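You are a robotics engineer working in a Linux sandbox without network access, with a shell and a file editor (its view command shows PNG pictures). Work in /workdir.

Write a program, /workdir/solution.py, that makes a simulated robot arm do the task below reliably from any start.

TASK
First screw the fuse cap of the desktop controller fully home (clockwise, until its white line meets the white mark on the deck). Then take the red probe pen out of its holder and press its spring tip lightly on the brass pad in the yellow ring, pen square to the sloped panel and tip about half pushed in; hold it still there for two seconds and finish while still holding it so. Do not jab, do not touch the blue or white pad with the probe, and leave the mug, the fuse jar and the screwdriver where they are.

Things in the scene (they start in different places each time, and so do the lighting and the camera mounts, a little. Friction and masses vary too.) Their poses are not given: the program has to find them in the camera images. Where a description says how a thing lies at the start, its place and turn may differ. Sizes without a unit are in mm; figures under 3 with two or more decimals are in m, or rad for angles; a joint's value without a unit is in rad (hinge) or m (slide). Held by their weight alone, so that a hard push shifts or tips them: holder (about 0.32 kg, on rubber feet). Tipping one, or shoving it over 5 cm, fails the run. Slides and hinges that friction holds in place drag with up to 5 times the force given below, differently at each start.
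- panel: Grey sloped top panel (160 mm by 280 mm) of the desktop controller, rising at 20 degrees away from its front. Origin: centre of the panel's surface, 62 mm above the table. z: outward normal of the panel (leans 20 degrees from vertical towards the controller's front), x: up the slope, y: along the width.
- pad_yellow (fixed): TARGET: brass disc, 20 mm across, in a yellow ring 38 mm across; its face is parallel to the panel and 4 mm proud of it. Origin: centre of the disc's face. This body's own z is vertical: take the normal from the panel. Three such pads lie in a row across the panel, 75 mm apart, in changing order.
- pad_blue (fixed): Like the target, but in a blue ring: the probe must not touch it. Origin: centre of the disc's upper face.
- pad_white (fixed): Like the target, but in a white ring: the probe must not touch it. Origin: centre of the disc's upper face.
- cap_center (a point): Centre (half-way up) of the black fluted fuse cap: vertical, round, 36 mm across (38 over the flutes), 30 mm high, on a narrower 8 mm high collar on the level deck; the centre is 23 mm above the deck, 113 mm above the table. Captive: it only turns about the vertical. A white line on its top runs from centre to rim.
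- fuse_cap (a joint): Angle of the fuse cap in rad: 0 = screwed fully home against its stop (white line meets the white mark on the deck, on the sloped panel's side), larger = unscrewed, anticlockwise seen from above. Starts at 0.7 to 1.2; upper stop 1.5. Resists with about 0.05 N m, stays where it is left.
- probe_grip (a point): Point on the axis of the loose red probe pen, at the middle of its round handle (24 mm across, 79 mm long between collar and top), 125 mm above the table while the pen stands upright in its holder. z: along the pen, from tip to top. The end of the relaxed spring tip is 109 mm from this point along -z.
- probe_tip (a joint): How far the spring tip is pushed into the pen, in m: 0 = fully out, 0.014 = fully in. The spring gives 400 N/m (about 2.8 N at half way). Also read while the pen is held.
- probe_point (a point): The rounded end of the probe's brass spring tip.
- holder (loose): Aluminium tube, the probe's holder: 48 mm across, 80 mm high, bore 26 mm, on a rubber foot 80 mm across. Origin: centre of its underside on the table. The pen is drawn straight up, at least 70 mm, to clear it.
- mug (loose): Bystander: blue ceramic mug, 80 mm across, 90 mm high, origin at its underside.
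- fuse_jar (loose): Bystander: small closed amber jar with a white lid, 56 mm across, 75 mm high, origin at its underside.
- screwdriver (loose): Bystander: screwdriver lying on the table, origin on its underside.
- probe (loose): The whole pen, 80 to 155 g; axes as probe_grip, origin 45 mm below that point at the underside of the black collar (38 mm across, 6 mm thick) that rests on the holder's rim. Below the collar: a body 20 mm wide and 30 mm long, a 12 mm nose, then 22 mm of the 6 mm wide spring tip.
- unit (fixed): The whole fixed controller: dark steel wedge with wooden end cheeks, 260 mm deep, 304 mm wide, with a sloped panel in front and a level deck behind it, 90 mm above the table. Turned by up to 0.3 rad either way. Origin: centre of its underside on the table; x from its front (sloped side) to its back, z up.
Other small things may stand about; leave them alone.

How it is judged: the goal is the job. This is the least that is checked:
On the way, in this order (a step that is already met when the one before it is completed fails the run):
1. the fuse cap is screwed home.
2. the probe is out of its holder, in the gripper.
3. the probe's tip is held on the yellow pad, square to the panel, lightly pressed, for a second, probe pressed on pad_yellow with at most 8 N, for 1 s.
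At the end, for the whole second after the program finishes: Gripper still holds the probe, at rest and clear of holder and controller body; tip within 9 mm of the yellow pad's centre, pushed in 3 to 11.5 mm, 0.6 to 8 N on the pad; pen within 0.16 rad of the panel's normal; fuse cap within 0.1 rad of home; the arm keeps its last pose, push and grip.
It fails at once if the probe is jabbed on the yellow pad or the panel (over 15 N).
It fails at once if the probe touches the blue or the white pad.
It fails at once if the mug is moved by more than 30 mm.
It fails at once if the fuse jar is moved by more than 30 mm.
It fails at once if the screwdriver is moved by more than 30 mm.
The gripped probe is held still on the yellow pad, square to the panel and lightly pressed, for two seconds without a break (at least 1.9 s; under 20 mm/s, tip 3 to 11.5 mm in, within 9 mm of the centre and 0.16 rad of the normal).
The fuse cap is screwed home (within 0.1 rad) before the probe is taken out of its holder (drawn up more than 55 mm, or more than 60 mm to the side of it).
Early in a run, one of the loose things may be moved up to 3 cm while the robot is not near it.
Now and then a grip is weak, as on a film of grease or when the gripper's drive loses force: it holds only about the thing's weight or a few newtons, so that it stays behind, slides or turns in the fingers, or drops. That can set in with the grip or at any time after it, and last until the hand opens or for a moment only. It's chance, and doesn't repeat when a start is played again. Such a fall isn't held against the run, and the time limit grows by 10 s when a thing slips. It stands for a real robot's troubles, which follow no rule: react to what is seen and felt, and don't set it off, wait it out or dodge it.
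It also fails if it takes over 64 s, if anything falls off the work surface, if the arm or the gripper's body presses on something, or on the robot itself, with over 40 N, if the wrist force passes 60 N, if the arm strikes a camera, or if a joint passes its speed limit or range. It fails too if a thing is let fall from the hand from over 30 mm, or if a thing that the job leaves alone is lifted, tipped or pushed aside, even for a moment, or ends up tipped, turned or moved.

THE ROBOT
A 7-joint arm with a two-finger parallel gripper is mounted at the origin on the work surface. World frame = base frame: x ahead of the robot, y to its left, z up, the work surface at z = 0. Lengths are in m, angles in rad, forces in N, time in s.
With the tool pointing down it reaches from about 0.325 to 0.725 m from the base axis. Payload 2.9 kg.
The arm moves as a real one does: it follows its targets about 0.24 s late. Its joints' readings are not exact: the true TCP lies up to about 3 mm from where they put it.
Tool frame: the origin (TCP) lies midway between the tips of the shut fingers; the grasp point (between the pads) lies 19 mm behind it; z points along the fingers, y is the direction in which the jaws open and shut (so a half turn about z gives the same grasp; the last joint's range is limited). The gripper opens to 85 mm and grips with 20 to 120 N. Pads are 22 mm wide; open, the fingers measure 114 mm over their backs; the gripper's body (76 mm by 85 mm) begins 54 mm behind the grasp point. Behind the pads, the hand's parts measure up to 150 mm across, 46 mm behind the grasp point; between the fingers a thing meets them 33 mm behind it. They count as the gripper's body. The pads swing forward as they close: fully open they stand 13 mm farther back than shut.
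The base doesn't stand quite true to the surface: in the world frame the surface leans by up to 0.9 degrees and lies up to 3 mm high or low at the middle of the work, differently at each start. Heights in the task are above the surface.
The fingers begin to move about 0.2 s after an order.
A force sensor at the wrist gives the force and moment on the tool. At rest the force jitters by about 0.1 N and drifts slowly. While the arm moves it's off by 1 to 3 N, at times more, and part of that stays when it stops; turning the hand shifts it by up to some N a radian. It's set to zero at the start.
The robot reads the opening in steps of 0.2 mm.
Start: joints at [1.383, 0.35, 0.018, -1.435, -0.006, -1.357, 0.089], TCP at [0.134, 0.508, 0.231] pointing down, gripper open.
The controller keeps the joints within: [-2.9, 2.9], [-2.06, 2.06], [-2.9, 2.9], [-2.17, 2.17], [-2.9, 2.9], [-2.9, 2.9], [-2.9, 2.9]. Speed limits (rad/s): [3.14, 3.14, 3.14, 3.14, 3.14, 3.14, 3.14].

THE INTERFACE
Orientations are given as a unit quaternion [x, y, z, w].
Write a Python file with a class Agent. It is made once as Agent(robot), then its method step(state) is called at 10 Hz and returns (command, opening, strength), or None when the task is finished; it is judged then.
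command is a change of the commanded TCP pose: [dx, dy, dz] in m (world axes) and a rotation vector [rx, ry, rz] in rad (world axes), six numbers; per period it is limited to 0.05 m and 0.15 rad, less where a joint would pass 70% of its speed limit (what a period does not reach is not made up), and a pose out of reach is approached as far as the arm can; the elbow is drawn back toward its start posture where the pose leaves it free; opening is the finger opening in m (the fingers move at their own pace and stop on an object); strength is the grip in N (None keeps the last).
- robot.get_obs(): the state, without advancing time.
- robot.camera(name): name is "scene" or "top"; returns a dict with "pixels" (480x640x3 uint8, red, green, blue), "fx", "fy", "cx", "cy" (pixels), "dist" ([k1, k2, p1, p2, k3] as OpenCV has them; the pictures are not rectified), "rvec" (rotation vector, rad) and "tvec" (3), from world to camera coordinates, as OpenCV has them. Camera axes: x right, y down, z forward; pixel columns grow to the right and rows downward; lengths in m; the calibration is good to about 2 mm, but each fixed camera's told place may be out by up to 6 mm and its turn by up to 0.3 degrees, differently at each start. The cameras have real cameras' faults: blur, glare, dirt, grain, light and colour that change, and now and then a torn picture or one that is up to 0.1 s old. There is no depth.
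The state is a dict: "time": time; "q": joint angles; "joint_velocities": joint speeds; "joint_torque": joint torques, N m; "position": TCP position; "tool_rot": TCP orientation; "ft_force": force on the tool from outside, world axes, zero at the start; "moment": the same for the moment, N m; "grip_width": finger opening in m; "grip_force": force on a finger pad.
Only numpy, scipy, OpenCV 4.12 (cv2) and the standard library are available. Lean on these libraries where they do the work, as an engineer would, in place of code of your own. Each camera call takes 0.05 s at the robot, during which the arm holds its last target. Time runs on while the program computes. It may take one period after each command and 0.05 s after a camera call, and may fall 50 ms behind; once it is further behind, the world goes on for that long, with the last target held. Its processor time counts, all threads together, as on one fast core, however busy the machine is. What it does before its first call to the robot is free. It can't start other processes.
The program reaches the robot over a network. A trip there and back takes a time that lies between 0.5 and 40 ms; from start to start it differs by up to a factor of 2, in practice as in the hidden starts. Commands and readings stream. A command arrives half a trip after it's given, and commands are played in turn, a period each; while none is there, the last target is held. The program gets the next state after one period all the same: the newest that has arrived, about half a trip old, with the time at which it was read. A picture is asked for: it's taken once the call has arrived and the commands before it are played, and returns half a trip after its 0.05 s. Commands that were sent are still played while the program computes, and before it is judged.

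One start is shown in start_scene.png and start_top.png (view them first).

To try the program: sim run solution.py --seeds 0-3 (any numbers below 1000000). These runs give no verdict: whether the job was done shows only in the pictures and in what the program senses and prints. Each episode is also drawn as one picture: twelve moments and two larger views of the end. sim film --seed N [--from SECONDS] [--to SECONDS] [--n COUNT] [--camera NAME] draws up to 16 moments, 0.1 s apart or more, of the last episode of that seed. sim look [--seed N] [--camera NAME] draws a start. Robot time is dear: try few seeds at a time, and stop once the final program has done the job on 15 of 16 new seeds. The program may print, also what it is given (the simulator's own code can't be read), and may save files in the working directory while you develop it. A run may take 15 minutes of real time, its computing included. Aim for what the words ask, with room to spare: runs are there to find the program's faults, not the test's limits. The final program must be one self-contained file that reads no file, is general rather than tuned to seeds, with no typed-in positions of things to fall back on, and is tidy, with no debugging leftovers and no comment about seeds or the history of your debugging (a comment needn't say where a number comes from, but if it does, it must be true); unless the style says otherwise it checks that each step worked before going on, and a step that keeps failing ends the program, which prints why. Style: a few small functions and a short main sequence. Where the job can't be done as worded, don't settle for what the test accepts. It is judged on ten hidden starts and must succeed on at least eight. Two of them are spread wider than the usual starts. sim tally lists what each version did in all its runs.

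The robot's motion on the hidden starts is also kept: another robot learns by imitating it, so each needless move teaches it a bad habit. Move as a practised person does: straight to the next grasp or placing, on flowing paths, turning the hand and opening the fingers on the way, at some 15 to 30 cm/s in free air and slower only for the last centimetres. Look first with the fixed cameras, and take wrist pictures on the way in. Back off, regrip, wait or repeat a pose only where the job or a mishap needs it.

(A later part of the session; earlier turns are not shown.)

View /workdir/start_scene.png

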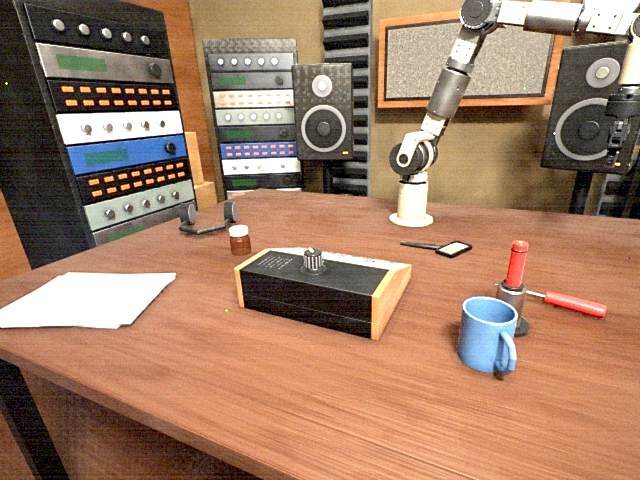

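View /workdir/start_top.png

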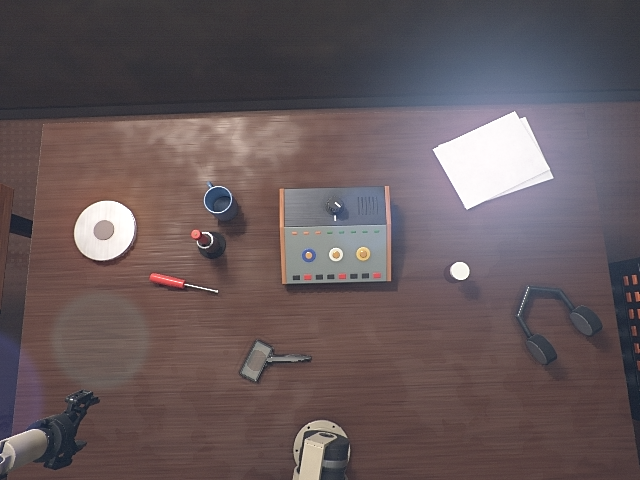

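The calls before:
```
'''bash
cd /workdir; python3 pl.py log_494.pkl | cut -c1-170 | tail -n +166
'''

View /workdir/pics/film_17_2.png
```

```text
16.82 topen    [556.9  24.6 216.1] e [-0.9 69.4 -3.8] h-0.450 re [ -2.5   1.4 103.9] F [-1.0 -0.6  0.7] M [-0.3  0.3 -0.3] w69.9 0
16.92 topen    [556.5  45.9 216.1] e [-0.6 67.2 -5.8] h-0.417 re [ -2.5   2.0 100.4] F [ 0.5 -1.2  1.8] M [ 0.1 -0.5 -0.5] w69.9 0
17.02 topen    [555.2  66.4 216.2] e [  0.5  63.9 -11.0] h-0.384 re [-2.3  2.7 96.1] F [ 1.2 -0.0  0.3] M [ 0.3 -0.5  0.3] w69.9 0
17.12 topen    [554.4  86.0 216.3] e [  1.2  59.0 -19.8] h-0.354 re [-2.0  3.3 91.7] F [-0.1  1.2 -0.1] M [ 0.4  0.1 -0.1] w69.9 0
17.22 topen    [554.3 104.4 213.8] e [  1.2  51.5 -28.6] h-0.325 re [-1.5  1.4 78.3] F [-0.7  0.5 -0.1] M [0.1 2.6 0.1] w69.9 0
17.32 topen    [554.9 121.6 208.4] e [  0.6  41.3 -35.7] h-0.297 re [-2.0  1.5 50.9] F [0.5 0.9 1.1] M [1.5 0.0 0.1] w69.9 0
17.42 topen    [556.2 136.6 201.2] e [ -0.8  30.3 -40.8] h-0.274 re [-3.3  3.7 28.1] F [-0.0  0.6  0.1] M [ 2.1  1.0 -0.5] w69.9 0
17.52 topen    [558.7 149.1 192.7] e [ -3.3  19.9 -43.4] h-0.260 re [-6.0  9.9 13.4] F [1.4 0.6 0.2] M [  3.1 -10.0  -0.5] w69.9 0
17.62 topen    [557.4 158.9 180.5] e [ -2.0  10.9 -40.6] h-0.249 re [-6.6  6.5  2.9] F [0.5 0.0 1.1] M [ 3.1  1.0 -0.2] w69.9 0
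17.72 topen    [556.5 164.1 168.4] e [ -1.1   6.0 -36.2] h-0.245 re [-5.6  4.3 -0.8] F [-0.0 -0.3 -0.4] M [ 1.2 -0.4 -0.0] w69.9 0
17.82 topen    [556.2 166.5 157.3] e [ -0.8   3.6 -30.7] h-0.245 re [-4.2  3.4 -1.3] F [0.5 0.1 0.1] M [ 0.4 -0.0  0.3] w69.9 0
17.92 topen    [556.0 167.7 147.6] e [ -0.7   2.4 -24.4] h-0.244 re [-2.7  3.2 -1.8] F [-0.1 -0.5  0.0] M [ 0.3  0.0 -0.2] w69.9 0
18.02 topen    [556.0 168.0 139.6] e [ -0.7   2.1 -17.6] h-0.244 re [-1.2  3.4 -2.2] F [-0.4 -0.9  0.4] M [ 0.3  0.6 -0.5] w69.9 0
18.12 settle   [556.2 167.9 133.6] e [ -0.8   2.2 -11.6] h-0.244 re [ 0.4  3.9 -2.2] F [ 0.4  0.2 -0.1] M [-0.5 -0.2  0.1] w69.9 0
18.22 settle   [555.9 168.4 129.4] e [-0.5  1.7 -7.4] h-0.245 re [-0.8  3.3 -1.5] F [ 0.4 -0.1  0.0] M [-0.1  0.1 -0.0] w69.9 0
18.32 settle   [555.7 168.8 127.1] e [-0.3  1.3 -5.1] h-0.245 re [-1.6  3.0 -1.5] F [0.4 0.1 0.1] M [-0.4  0.5  0.6] w69.9 0
18.42 settle   [555.6 169.0 126.0] e [-0.2  1.1 -4.0] h-0.245 re [-2.2  2.9 -1.5] F [-0.1 -0.0  0.1] M [-0.2  0.0  0.4] w69.9 0
18.52 settle   [555.4 169.1 125.4] e [-0.0  1.0 -3.4] h-0.245 re [-2.4  2.5 -1.5] F [ 0.1  0.3 -0.2] M [-0.3 -0.7 -0.2] w69.9 0
18.62 settle   [555.1 169.1 124.9] e [ 0.3  1.0 -2.9] h-0.245 re [-2.4  1.8 -1.5] F [-0.2 -0.0  0.1] M [-0.7 -0.4 -0.4] w69.9 0
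18.72 settle   [554.7 169.0 124.5] e [ 0.7  1.1 -2.5] h-0.245 re [-2.2  1.0 -1.6] F [0.1 0.0 0.1] M [ 0.2  0.2 -0.5] w69.9 0
18.82 settle   [554.3 168.9 124.1] e [ 1.0  1.2 -2.1] h-0.245 re [-2.0  0.2 -1.6] F [0.1 0.1 0.1] M [-0.2  0.1 -0.1] w69.9 0
18.92 closepen [554.0 168.8 123.8] e [ 1.4  1.3 -1.8] h-0.245 re [-1.7 -0.6 -1.7] F [0.0 0.1 0.1] M [-0.5 -0.8 -0.0] w69.9 0
19.12 closepen [553.9 168.8 123.7] e [ 1.4  1.3 -1.7] h-0.245 re [-1.8 -0.8 -1.7] F [ 0.1 -0.1  0.2] M [ 0.1  0.2 -0.7] w69.9 0
19.23 closepen [554.5 169.0 124.2] e [ 0.8  1.1 -2.2] h-0.245 re [-2.3  0.5 -1.6] F [ 0.0 -0.0  0.2] M [-0.2 -0.5 -0.1] w69.9 0
19.32 closepen [554.9 169.1 124.5] e [ 0.5  1.0 -2.5] h-0.245 re [-2.6  1.2 -1.5] F [-0.1  0.1  0.1] M [-0.4 -0.1  0.2] w56.9 0
19.43 closepen [555.1 169.2 124.6] e [ 0.3  0.9 -2.6] h-0.245 re [-2.8  1.7 -1.5] F [ 0.0 -0.0 -0.2] M [-0.2 -0.1 -0.3] w41.9 0
19.52 closepen [555.2 169.3 124.7] e [ 0.2  0.8 -2.7] h-0.245 re [-2.9  1.9 -1.5] F [ 0.1 -0.0 -0.0] M [ 0.1  0.3 -0.2] w26.8 0
19.62 closepen [555.2 169.3 124.8] e [ 0.2  0.8 -2.8] h-0.245 re [-3.0  2.0 -1.5] F [-0.3 -0.1 -0.1] M [-0.5  0.3 -0.3] w23.1 39
19.73 closepen [555.2 169.3 124.8] e [ 0.1  0.8 -2.8] h-0.245 re [-3.0  2.0 -1.5] F [-0.4  0.0  0.3] M [-0.3  3.3 -0.2] w23.1 39
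19.82 closepen [555.2 169.3 124.8] e [ 0.1  0.8 -2.8] h-0.245 re [-3.0  2.0 -1.5] F [-0.4  0.1  0.3] M [-0.5  4.2  0.1] w23.1 39
19.93 closepen [555.2 169.3 124.8] e [ 0.1  0.8 -2.8] h-0.245 re [-3.0  2.0 -1.5] F [-0.4  0.2  0.2] M [0.5 4.1 0.3] w23.1 39
20.02 closepen [555.2 169.3 124.8] e [ 0.1  0.8 -2.8] h-0.245 re [-3.0  2.0 -1.5] F [-0.3  0.2  0.3] M [ 1.0  4.0 -0.5] w23.1 39
20.12 closepen [555.2 169.3 124.8] e [ 0.1  0.8 -2.8] h-0.245 re [-3.0  2.0 -1.5] F [-0.3  0.1  0.1] M [ 1.2  4.3 -0.2] w23.1 39
20.23 lift     [555.2 169.3 124.8] e [ 0.1  0.8 -0.0] h-0.245 re [-3.0  1.9 -1.5] F [-0.3  0.3  0.0] M [1.2 4.7 0.5] w23.1 39
20.43 lift     [555.3 169.3 124.8] e [0.1 0.8 7.6] h-0.245 re [-3.0  2.0 -1.5] F [-0.3  0.1 -0.6] M [-0.0  2.8  0.2] w23.1 39
20.52 lift     [555.7 169.5 125.2] e [-0.3  0.6 18.4] h-0.245 re [-3.6  3.0 -1.4] F [-0.5 -0.0 -1.9] M [-0.3  1.5 -0.3] w23.1 39
20.62 lift     [555.8 169.6 127.1] e [-0.4  0.5 30.1] h-0.245 re [-3.1  1.2 -1.4] F [-0.3  0.3 -1.8] M [ 0.3  0.8 -0.2] w23.1 39
20.73 lift     [554.9 169.3 131.3] e [ 0.4  0.8 40.7] h-0.245 re [-1.4 -3.9 -1.4] F [ 0.2  0.3 -2.5] M [-0.2  1.5  0.0] w23.1 39
20.82 lift     [555.3 169.3 141.9] e [ 0.1  0.8 44.9] h-0.245 re [-1.7 -2.5 -1.4] F [-0.8 -0.0 -1.4] M [ 0.9 -1.0 -0.3] w23.1 39
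20.93 lift     [555.7 169.2 155.4] e [-0.3  0.9 45.0] h-0.245 re [-2.1 -0.1 -1.1] F [-0.3 -0.2 -0.8] M [ 0.0 -0.1 -0.2] w23.1 39
21.02 lift     [556.0 169.0 169.8] e [-0.6  1.1 41.8] h-0.246 re [-2.1  1.6 -0.6] F [ 0.3  1.1 -0.4] M [ 0.5 -0.2  0.1] w23.1 39
21.12 lift     [556.1 168.7 183.7] e [-0.7  1.4 35.5] h-0.246 re [-1.7  2.3 -0.0] F [-0.0 -0.2 -1.2] M [ 0.7  0.3 -0.3] w23.1 39
21.23 lift     [556.2 168.3 196.8] e [-0.8  1.8 25.2] h-0.247 re [-1.2  2.8  0.6] F [-1.3  0.8 -1.0] M [-0.2 -0.5 -0.1] w23.1 39
21.32 lifted   [555.9 168.9 208.0] e [-0.5  1.2 14.0] h-0.245 re [-1.5  3.0 -0.8] F [-0.0  0.5 -0.6] M [-0.5 -0.1  0.3] w23.1 39
21.43 lifted   [555.6 169.5 216.0] e [-0.3  0.6  6.0] h-0.244 re [-2.1  3.1 -1.8] F [ 0.2 -0.2 -0.8] M [-1.9 -0.5 -0.0] w23.1 39
21.52 lifted   [555.3 169.9 220.5] e [0.1 0.1 1.5] h-0.244 re [-2.9  2.4 -2.3] F [ 0.1  0.2 -1.3] M [0.8 1.2 0.6] w23.1 39
21.62 lifted   [555.2 169.9 222.7] e [ 0.2  0.2 -0.7] h-0.244 re [-2.9  2.0 -2.4] F [-0.3  0.1 -1.3] M [ 0.2 -0.3 -0.5] w23.1 39
21.73 lifted   [555.1 169.9 223.7] e [ 0.2  0.2 -1.7] h-0.244 re [-3.2  1.7 -2.5] F [-0.0 -0.2 -1.1] M [-0.6 -0.5 -0.1] w23.1 39
21.82 lifted   [555.1 170.1 224.2] e [ 0.2  0.0 -2.2] h-0.243 re [-3.7  1.6 -2.7] F [ 0.1 -0.3 -1.3] M [ 0.3 -0.0 -0.7] w23.1 39
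21.93 lifted   [555.2 170.2 224.4] e [ 0.2 -0.1 -2.4] h-0.243 re [-4.1  1.5 -3.0] F [ 0.1 -0.2 -1.3] M [ 0.6 -0.0 -0.9] w23.1 39
22.02 lifted   [555.3 169.7 224.6] e [ 0.1  0.4 -2.6] h-0.244 re [-4.0  1.7 -2.0] F [ 0.2 -0.6 -1.1] M [ 0.1 -0.0 -0.6] w23.1 39
22.12 topad    [555.5 168.8 224.8] e [-0.9 -0.2 -2.8] h-0.246 re [-4.0  0.2 -0.5] F [ 0.1 -0.2 -1.2] M [ 0.2  0.1 -0.1] w23.1 39
22.33 topad    [555.5 168.8 225.0] e [-3.2 -4.3 -3.0] h-0.246 re [-5.1 -4.7 -0.6] F [ 0.1 -0.0 -1.2] M [ 0.1 -0.1  0.1] w23.1 39
22.43 topad    [555.4 168.7 225.3] e [ -6.7 -10.9  -3.3] h-0.245 re [ -7.1 -12.6  -1.0] F [-0.1 -0.0 -1.7] M [ 0.8  0.3 -0.3] w23.1 39
22.53 topad    [555.5 167.3 227.2] e [-11.7 -18.5  -5.2] h-0.245 re [-10.3 -18.4  -1.3] F [ 0.5  0.0 -0.9] M [ 2.9 -3.4  0.0] w23.1 39
22.63 topad    [553.1 163.7 226.6] e [-15.3 -25.8  -4.6] h-0.245 re [-12.1 -28.0  -1.8] F [ 0.4 -0.1 -1.0] M [ 1.9 -0.8 -0.3] w23.1 39
22.73 topad    [549.3 158.2 225.9] e [-18.4 -33.1  -4.0] h-0.243 re [-13.9 -37.7  -2.9] F [ 0.1  0.0 -1.2] M [ 2.0  0.1 -0.5] w23.1 39
22.83 topad    [544.4 151.0 225.7] e [-21.4 -40.2  -3.7] h-0.242 re [-16.2 -46.2  -4.4] F [-0.6  0.3 -1.7] M [3.1 1.5 0.1] w23.1 39
22.93 topad    [538.8 141.6 225.8] e [-24.3 -46.3  -3.9] h-0.242 re [-18.9 -53.4  -4.8] F [ 0.1 -0.3 -1.7] M [2.5 2.4 0.2] w23.1 39
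23.03 topad    [532.2 130.2 225.9] e [-26.8 -51.6  -4.0] h-0.242 re [-22.0 -59.9  -4.6] F [-0.5 -0.2 -1.4] M [2.8 3.2 0.1] w23.1 39
23.13 topad    [523.8 117.1 225.9] e [-27.9 -56.0  -4.0] h-0.243 re [-24.7 -68.6  -3.9] F [-0.7 -0.4 -0.3] M [ 1.5  6.5 -0.5] w23.1 39
23.23 topad    [515.8 102.1 226.0] e [-29.8 -59.1  -4.2] h-0.243 re [-25.8 -72.3  -3.8] F [ 1.1 -0.1 -0.8] M [2.8 7.0 0.3] w23.1 39
23.33 topad    [507.2  85.9 226.2] e [-31.2 -61.4  -4.3] h-0.244 re [-26.6 -75.0  -3.6] F [ 0.6  0.4 -1.1] M [3.1 8.8 0.7] w23.1 39
23.43 topad    [498.1  68.8 226.4] e [-32.3 -62.8  -4.5] h-0.244 re [-27.2 -76.6  -3.4] F [ 0.6  0.2 -1.0] M [ 3.7 11.8  0.2] w23.1 39
23.53 topad    [488.6  50.9 226.5] e [-32.9 -63.4  -4.7] h-0.244 re [-27.5 -77.3  -3.4] F [ 0.4 -0.0 -1.5] M [ 3.4 14.2  0.4] w23.1 39
23.63 topad    [478.8  32.6 226.6] e [-33.0 -63.2  -4.8] h-0.245 re [-27.6 -76.9  -3.4] F [ 0.3 -0.2 -0.8] M [ 3.7 15.8  0.7] w23.1 39
23.73 topad    [468.9  14.1 226.7] e [-32.6 -62.2  -4.9] h-0.245 re [-27.5 -75.6  -3.4] F [ 0.8  0.3 -0.1] M [ 4.5 18.7 -0.3] w23.1 39
23.83 topad    [459.0  -4.3 226.7] e [-31.7 -60.5  -5.3] h-0.245 re [-27.1 -73.3  -3.6] F [-0.0 -0.7 -0.7] M [ 4.5 20.7 -0.0] w23.1 39
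23.93 topad    [449.2 -22.4 226.7] e [-29.9 -58.2  -6.9] h-0.245 re [-26.5 -70.0  -3.9] F [-1.1 -1.1 -1.9] M [ 5.0 23.0 -0.2] w23.1 39
24.03 topad    [439.7 -40.0 226.5] e [-27.0 -55.1  -9.9] h-0.245 re [-25.6 -65.7  -4.3] F [-0.3 -1.1 -1.8] M [ 5.2 25.4 -0.3] w23.1 39
24.13 topad    [430.9 -56.9 225.8] e [-22.9 -50.8 -14.5] h-0.245 re [-21.8 -50.1  -4.7] F [ 0.8 -0.1 -0.2] M [ 5.0 28.3  0.1] w23.1 39
24.23 topad    [422.7 -73.3 224.1] e [-17.0 -44.1 -20.3] h-0.246 re [-17.2 -30.3  -3.7] F [-0.4 -0.2 -0.3] M [ 8.0 29.1  0.7] w23.1 39
24.33 topad    [415.1 -91.2 221.1] e [ -9.0 -31.8 -25.7] h-0.249 re [-10.5 -15.3   0.9] F [-1.0 -0.9 -0.4] M [ 4.2 30.6 -1.5] w23.1 39
24.43 topad    [ 409.1 -107.7  216.3] e [ -1.4 -17.5 -28.0] h-0.256 re [-6.0 -6.5  8.6] F [-0.5 -0.9 -1.4] M [ 3.6 32.6 -1.5] w23.1 39
24.53 topad    [ 406.2 -117.0  211.3] e [  2.9  -8.9 -27.5] h-0.256 re [-5.6  1.9  7.8] F [-0.3 -0.7 -0.1] M [ 5.9 30.0 -0.4] w23.1 39
24.63 topad    [ 405.6 -123.2  204.5] e [  4.1  -2.7 -22.2] h-0.256 re [-4.8  5.4  7.3] F [-0.2 -0.9 -1.5] M [ 4.2 33.4 -1.9] w23.1 39
24.73 hover    [ 406.7 -125.5  197.1] e [  3.0  -0.5 -14.8] h-0.252 re [-4.1  4.9  3.8] F [ 0.0 -0.7 -2.1] M [ 7.2 32.6 -0.6] w23.1 39
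24.83 hover    [ 407.8 -126.4  191.6] e [ 1.8  0.4 -9.3] h-0.249 re [-3.3  3.5  1.0] F [-0.2  0.4 -1.5] M [ 7.7 32.0  0.4] w23.1 39
24.93 hover    [ 408.7 -126.7  188.3] e [ 1.0  0.7 -6.0] h-0.247 re [-2.8  2.7 -0.9] F [-0.1  0.2 -1.4] M [ 8.3 31.8  0.3] w23.1 39
25.03 hover    [ 409.1 -126.7  186.7] e [ 0.5  0.7 -4.4] h-0.245 re [-2.6  2.3 -1.9] F [-0.2  0.1 -1.4] M [ 8.6 31.7 -0.1] w23.1 39
25.13 hover    [ 409.4 -126.7  185.9] e [ 0.2  0.7 -3.6] h-0.245 re [-2.4  2.2 -2.5] F [ 0.0  0.0 -1.2] M [ 7.3 31.4 -0.0] w23.1 39
25.23 hover    [ 409.5 -126.7  185.5] e [ 0.1  0.7 -3.2] h-0.245 re [-2.4  2.1 -2.7] F [ 0.1 -0.0 -1.2] M [ 7.8 31.7  0.6] w23.1 39
25.33 hover    [ 409.6 -126.7  185.3] e [ 0.1  0.7 -3.0] h-0.244 re [-2.4  2.1 -2.8] F [-0.1 -0.1 -1.4] M [ 8.3 31.5  0.3] w23.1 39
25.43 hover    [ 409.6 -126.7  185.2] e [ 0.1  0.7 -2.9] h-0.245 re [-2.4  2.0 -2.7] F [-0.2 -0.1 -1.3] M [ 8.0 32.3  0.3] w23.1 39
25.53 hover    [ 409.6 -126.8  185.2] e [ 0.1  0.8 -2.9] h-0.245 re [-2.4  2.0 -2.7] F [-0.1 -0.1 -1.2] M [ 7.8 31.4 -0.0] w23.1 39
25.63 hover    [ 409.6 -126.8  185.2] e [ 0.1  0.8 -2.9] h-0.245 re [-2.4  2.0 -2.6] F [-0.1 -0.1 -1.2] M [ 8.1 31.7  0.2] w23.1 39
25.73 hover    [ 409.6 -126.8  185.1] e [ 0.1  0.8 -2.9] h-0.245 re [-2.4  2.0 -2.6] F [-0.2 -0.0 -1.3] M [ 8.6 32.1  0.3] w23.1 39
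25.83 hover    [ 409.6 -126.8  185.1] e [ 0.1  0.8 -2.9] h-0.245 re [-2.4  2.0 -2.5] F [-0.1 -0.1 -1.3] M [ 7.8 31.6 -0.3] w23.1 39
25.93 press    [ 409.6 -126.8  185.1] e [ 0.4  0.7 -3.8] h-0.245 re [-2.4  2.0 -2.5] F [-0.1 -0.1 -1.2] M [ 7.7 31.4  0.7] w23.1 39
26.14 press    [ 409.6 -126.8  185.1] e [ 0.7  0.6 -4.7] h-0.245 re [-2.3  2.0 -2.5] F [-0.2 -0.1 -1.2] M [ 7.9 31.0  0.0] w23.1 39
26.24 press    [ 409.8 -126.9  184.9] e [ 0.9  0.6 -5.4] h-0.244 re [-2.0  2.1 -2.8] F [-0.1 -0.1 -1.2] M [ 8.2 31.0  0.3] w23.1 39
26.34 press    [ 410.0 -126.7  184.2] e [ 1.0  0.4 -5.7] h-0.245 re [-2.5  2.1 -2.7] F [-0.2 -0.1 -1.4] M [ 8.5 31.8 -0.0] w23.1 39
26.44 press    [ 410.3 -126.7  183.4] e [ 1.0  0.3 -5.9] h-0.244 re [-2.5  2.1 -3.1] F [-0.1 -0.2 -1.1] M [ 8.3 31.6 -0.2] w23.1 39
26.54 press    [ 410.6 -126.7  182.6] e [ 1.0  0.2 -5.9] h-0.244 re [-2.4  2.0 -3.2] F [-0.2 -0.4 -1.4] M [ 8.6 31.7 -0.0] w23.1 39
26.64 press    [ 410.9 -126.9  181.7] e [ 1.1  0.3 -6.0] h-0.244 re [-2.4  2.0 -3.0] F [-0.1 -0.4 -1.2] M [ 8.2 32.2  0.2] w23.1 39
26.74 press    [ 411.2 -127.0  180.7] e [ 1.1  0.4 -6.0] h-0.244 re [-2.4  2.0 -2.8] F [-0.2 -0.4 -1.1] M [ 8.2 31.5 -0.5] w23.1 39
26.84 press    [ 411.5 -127.2  179.8] e [ 1.1  0.4 -6.0] h-0.245 re [-2.4  2.0 -2.7] F [-0.3 -0.4 -1.1] M [ 8.1 30.9  0.0] w23.1 39
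26.94 press    [ 411.8 -127.3  178.9] e [ 1.1  0.5 -6.0] h-0.245 re [-2.4  2.0 -2.6] F [-0.4 -0.2 -1.3] M [ 8.3 31.2 -0.2] w23.1 39
27.04 press    [ 412.1 -127.4  177.9] e [ 1.2  0.5 -6.0] h-0.245 re [-2.4  2.0 -2.6] F [-0.3 -0.0 -1.2] M [ 8.2 31.4  0.5] w23.1 39
27.14 press    [ 412.5 -127.5  177.0] e [ 1.2  0.5 -6.0] h-0.245 re [-2.4  2.0 -2.6] F [-0.3 -0.0 -1.4] M [ 8.0 31.0  0.0] w23.1 39
27.24 press    [ 412.8 -127.5  176.1] e [ 1.1  0.4 -6.0] h-0.245 re [-2.4  2.0 -2.7] F [-0.1 -0.1 -1.6] M [ 8.3 31.6  0.7] w23.1 39
27.34 press    [ 413.3 -127.4  175.1] e [ 1.0  0.2 -6.0] h-0.244 re [-2.4  2.0 -3.3] F [-0.4 -0.1 -1.2] M [ 8.0 31.7 -0.1] w23.1 39
27.44 press    [ 413.9 -126.9  174.2] e [ 0.8 -0.4 -6.0] h-0.243 re [-2.4  2.0 -4.7] F [-0.5 -0.3 -1.3] M [ 7.8 31.3  0.0] w23.1 39
27.54 press    [ 414.7 -125.9  173.2] e [ 0.3 -1.4 -6.0] h-0.240 re [-2.4  2.0 -7.2] F [-0.2 -0.2 -1.2] M [ 7.1 31.7 -0.8] w23.1 39
27.64 press    [ 415.4 -124.6  172.3] e [-0.1 -2.8 -6.0] h-0.237 re [ -2.4   2.0 -10.4] F [-0.2 -0.3 -1.3] M [ 7.6 31.9 -0.3] w23.1 39
27.74 press    [ 415.9 -123.8  171.4] e [-0.3 -3.6 -6.0] h-0.235 re [ -2.7   2.2 -12.2] F [ 0.2  1.0 -1.0] M [13.2 29.1  3.3] w23.1 39
27.84 press    [ 415.6 -125.6  170.4] e [ 0.3 -1.9 -6.0] h-0.239 re [-2.3  2.0 -8.5] F [-0.7 -0.3 -1.3] M [ 7.7 31.4 -0.3] w23.1 39
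27.94 press    [ 415.6 -126.7  169.5] e [ 0.7 -0.9 -6.0] h-0.241 re [-2.4  2.0 -6.0] F [-0.2  0.2 -1.3] M [ 7.0 30.9 -0.1] w23.1 39
28.04 press    [ 415.7 -127.5  168.5] e [ 0.9 -0.2 -6.0] h-0.243 re [-2.4  2.0 -4.3] F [-0.1 -0.3 -1.3] M [ 7.9 31.6  0.0] w23.1 39
28.14 press    [ 415.9 -128.0  167.6] e [ 1.1  0.2 -6.0] h-0.244 re [-2.4  2.0 -3.3] F [-0.1 -0.2 -1.2] M [ 8.0 31.9  0.2] w23.1 39
28.24 press    [ 416.2 -128.3  166.7] e [ 1.1  0.4 -6.0] h-0.244 re [-2.4  2.0 -2.8] F [ 0.1 -0.0 -1.1] M [ 7.4 31.8  0.5] w23.1 39
28.34 press    [ 416.5 -128.5  165.7] e [ 1.2  0.5 -6.0] h-0.245 re [-2.4  2.0 -2.5] F [-0.1 -0.2 -0.9] M [ 8.2 31.9 -0.0] w23.1 39
28.44 press    [ 416.8 -128.6  164.8] e [ 1.2  0.5 -6.0] h-0.245 re [-2.4  2.0 -2.5] F [-0.0  0.0 -1.0] M [ 8.7 32.1  0.2] w23.1 39
28.54 press    [ 417.1 -128.7  163.9] e [ 1.2  0.5 -6.0] h-0.245 re [-2.4  2.0 -2.5] F [-0.2  0.2 -0.5] M [ 9.4 33.7  0.6] w23.1 39
28.64 press    [ 417.5 -128.8  163.0] e [ 1.2  0.5 -6.1] h-0.245 re [-2.4  2.1 -2.5] F [-0.3  0.0 -0.3] M [ 9.3 35.1  0.3] w23.1 39
28.74 press    [ 417.8 -128.9  162.0] e [ 1.2  0.5 -6.1] h-0.245 re [-2.3  2.1 -2.5] F [-0.4  0.2  0.2] M [10.6 37.1  0.8] w23.1 39
28.84 press    [ 418.1 -128.9  161.1] e [ 1.2  0.5 -6.1] h-0.245 re [-2.3  2.1 -2.6] F [-0.7  0.2  0.6] M [10.4 38.5  0.8] w23.1 39
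28.94 press    [ 418.5 -129.0  160.2] e [ 1.1  0.5 -6.1] h-0.245 re [-2.3  2.1 -2.6] F [-1.1  0.4  0.8] M [11.0 39.9  0.6] w23.1 39
29.04 held     [ 418.8 -129.1  159.2] e [ 0.8  0.6 -5.2] h-0.245 re [-2.3  2.1 -2.6] F [-1.2  0.1  1.2] M [11.8 41.3  0.9] w23.1 39
29.14 held     [ 419.1 -129.2  158.3] e [ 0.5  0.7 -4.2] h-0.245 re [-2.3  2.1 -2.6] F [-1.4  0.2  1.4] M [12.4 41.3  1.3] w23.1 39
29.24 held     [ 419.4 -129.2  157.7] e [ 0.3  0.7 -3.6] h-0.245 re [-2.3  2.1 -2.5] F [-1.6  0.1  1.9] M [13.3 41.8  1.6] w23.1 40
29.34 held     [ 419.5 -129.3  157.3] e [ 0.1  0.8 -3.2] h-0.245 re [-2.3  2.1 -2.5] F [-1.6  0.3  1.8] M [13.7 42.6  1.0] w23.1 40
29.44 held     [ 419.5 -129.3  157.2] e [ 0.1  0.8 -3.1] h-0.245 re [-2.3  2.1 -2.5] F [-1.7  0.3  2.0] M [12.9 42.5  0.7] w23.1 40
29.54 held     [ 419.6 -129.3  157.1] e [ 0.1  0.8 -3.0] h-0.245 re [-2.3  2.1 -2.5] F [-1.7  0.5  2.0] M [13.5 42.0  0.7] w23.1 40
29.64 held     [ 419.6 -129.3  157.0] e [ 0.0  0.8 -2.9] h-0.245 re [-2.3  2.1 -2.5] F [-1.7  0.3  2.0] M [13.6 41.4  0.7] w23.1 40
29.74 held     [ 419.6 -129.3  157.0] e [ 0.0  0.8 -2.9] h-0.245 re [-2.3  2.1 -2.5] F [-1.8  0.4  2.0] M [13.5 41.2  1.2] w23.1 40
29.84 held     [ 419.6 -129.3  157.0] e [ 0.0  0.8 -2.9] h-0.245 re [-2.3  2.1 -2.5] F [-1.8  0.4  1.9] M [13.5 40.8  1.0] w23.1 40
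29.94 held     [ 419.6 -129.3  157.0] e [ 0.0  0.8 -2.9] h-0.245 re [-2.3  2.1 -2.5] F [-1.8  0.3  2.0] M [12.9 40.6  1.4] w23.1 40
30.04 held     [ 419.6 -129.3  157.0] e [ 0.0  0.8 -2.9] h-0.245 re [-2.3  2.1 -2.5] F [-1.8  0.3  2.0] M [12.9 39.5  1.8] w23.1 40
30.14 held     [ 419.6 -129.3  157.0] e [ 0.0  0.8 -2.9] h-0.245 re [-2.3  2.1 -2.5] F [-1.7  0.4  2.0] M [12.8 39.3  0.9] w23.1 40
30.24 held     [ 419.6 -129.3  157.0] e [ 0.0  0.8 -2.9] h-0.245 re [-2.3  2.1 -2.5] F [-1.6  0.3  2.0] M [13.2 38.6  1.5] w23.1 40
30.34 held     [ 419.6 -129.3  157.0] e [ 0.0  0.8 -2.9] h-0.245 re [-2.3  2.1 -2.5] F [-1.7  0.3  2.1] M [12.8 38.8  0.4] w23.1 40
30.44 held     [ 419.6 -129.3  157.0] e [ 0.0  0.8 -2.9] h-0.245 re [-2.3  2.1 -2.5] F [-1.7  0.3  2.0] M [12.2 38.7  1.2] w23.1 40
30.54 held     [ 419.6 -129.3  157.0] e [ 0.0  0.8 -2.9] h-0.245 re [-2.3  2.1 -2.5] F [-1.7  0.3  1.9] M [12.8 38.1  0.6] w23.1 40
30.64 held     [ 419.6 -129.3  157.0] e [ 0.0  0.8 -2.9] h-0.245 re [-2.3  2.1 -2.5] F [-1.6  0.3  2.0] M [12.9 37.9  1.3] w23.1 40
30.74 held     [ 419.6 -129.3  157.0] e [ 0.0  0.8 -2.9] h-0.245 re [-2.3  2.1 -2.5] F [-1.6  0.3  1.9] M [12.6 38.3  1.3] w23.1 40
30.84 held     [ 419.6 -129.3  157.0] e [ 0.0  0.8 -2.9] h-0.245 re [-2.3  2.1 -2.5] F [-1.6  0.4  2.0] M [12.7 37.8  1.5] w23.1 40
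30.94 held     [ 419.6 -129.3  157.0] e [ 0.0  0.8 -2.9] h-0.245 re [-2.3  2.1 -2.5] F [-1.6  0.3  2.0] M [12.9 37.7  1.4] w23.1 40
31.04 held     [ 419.6 -129.3  157.0] e [ 0.0  0.8 -2.9] h-0.245 re [-2.3  2.1 -2.5] F [-1.7  0.3  2.0] M [12.6 37.6  0.9] w23.1 40
31.14 held     [ 419.6 -129.3  157.0] e [ 0.0  0.8 -2.9] h-0.245 re [-2.3  2.1 -2.5] F [-1.6  0.3  2.0] M [12.6 37.2  1.1] w23.1 40
31.24 held     [ 419.6 -129.3  157.0] e [ 0.0  0.8 -2.9] h-0.245 re [-2.3  2.1 -2.5] F [-1.6  0.3  2.1] M [12.5 37.6  1.4] w23.1 40
31.34 held     [ 419.6 -129.3  157.0] e [ 0.0  0.8 -2.9] h-0.245 re [-2.3  2.1 -2.5] F [-1.6  0.3  2.0] M [12.4 36.6  1.0] w23.1 40
31.44 held     [ 419.6 -129.3  157.0] e [ 0.0  0.8 -2.9] h-0.245 re [-2.3  2.1 -2.5] F [-1.6  0.3  2.0] M [12.1 36.2  0.2] w23.1 40
```

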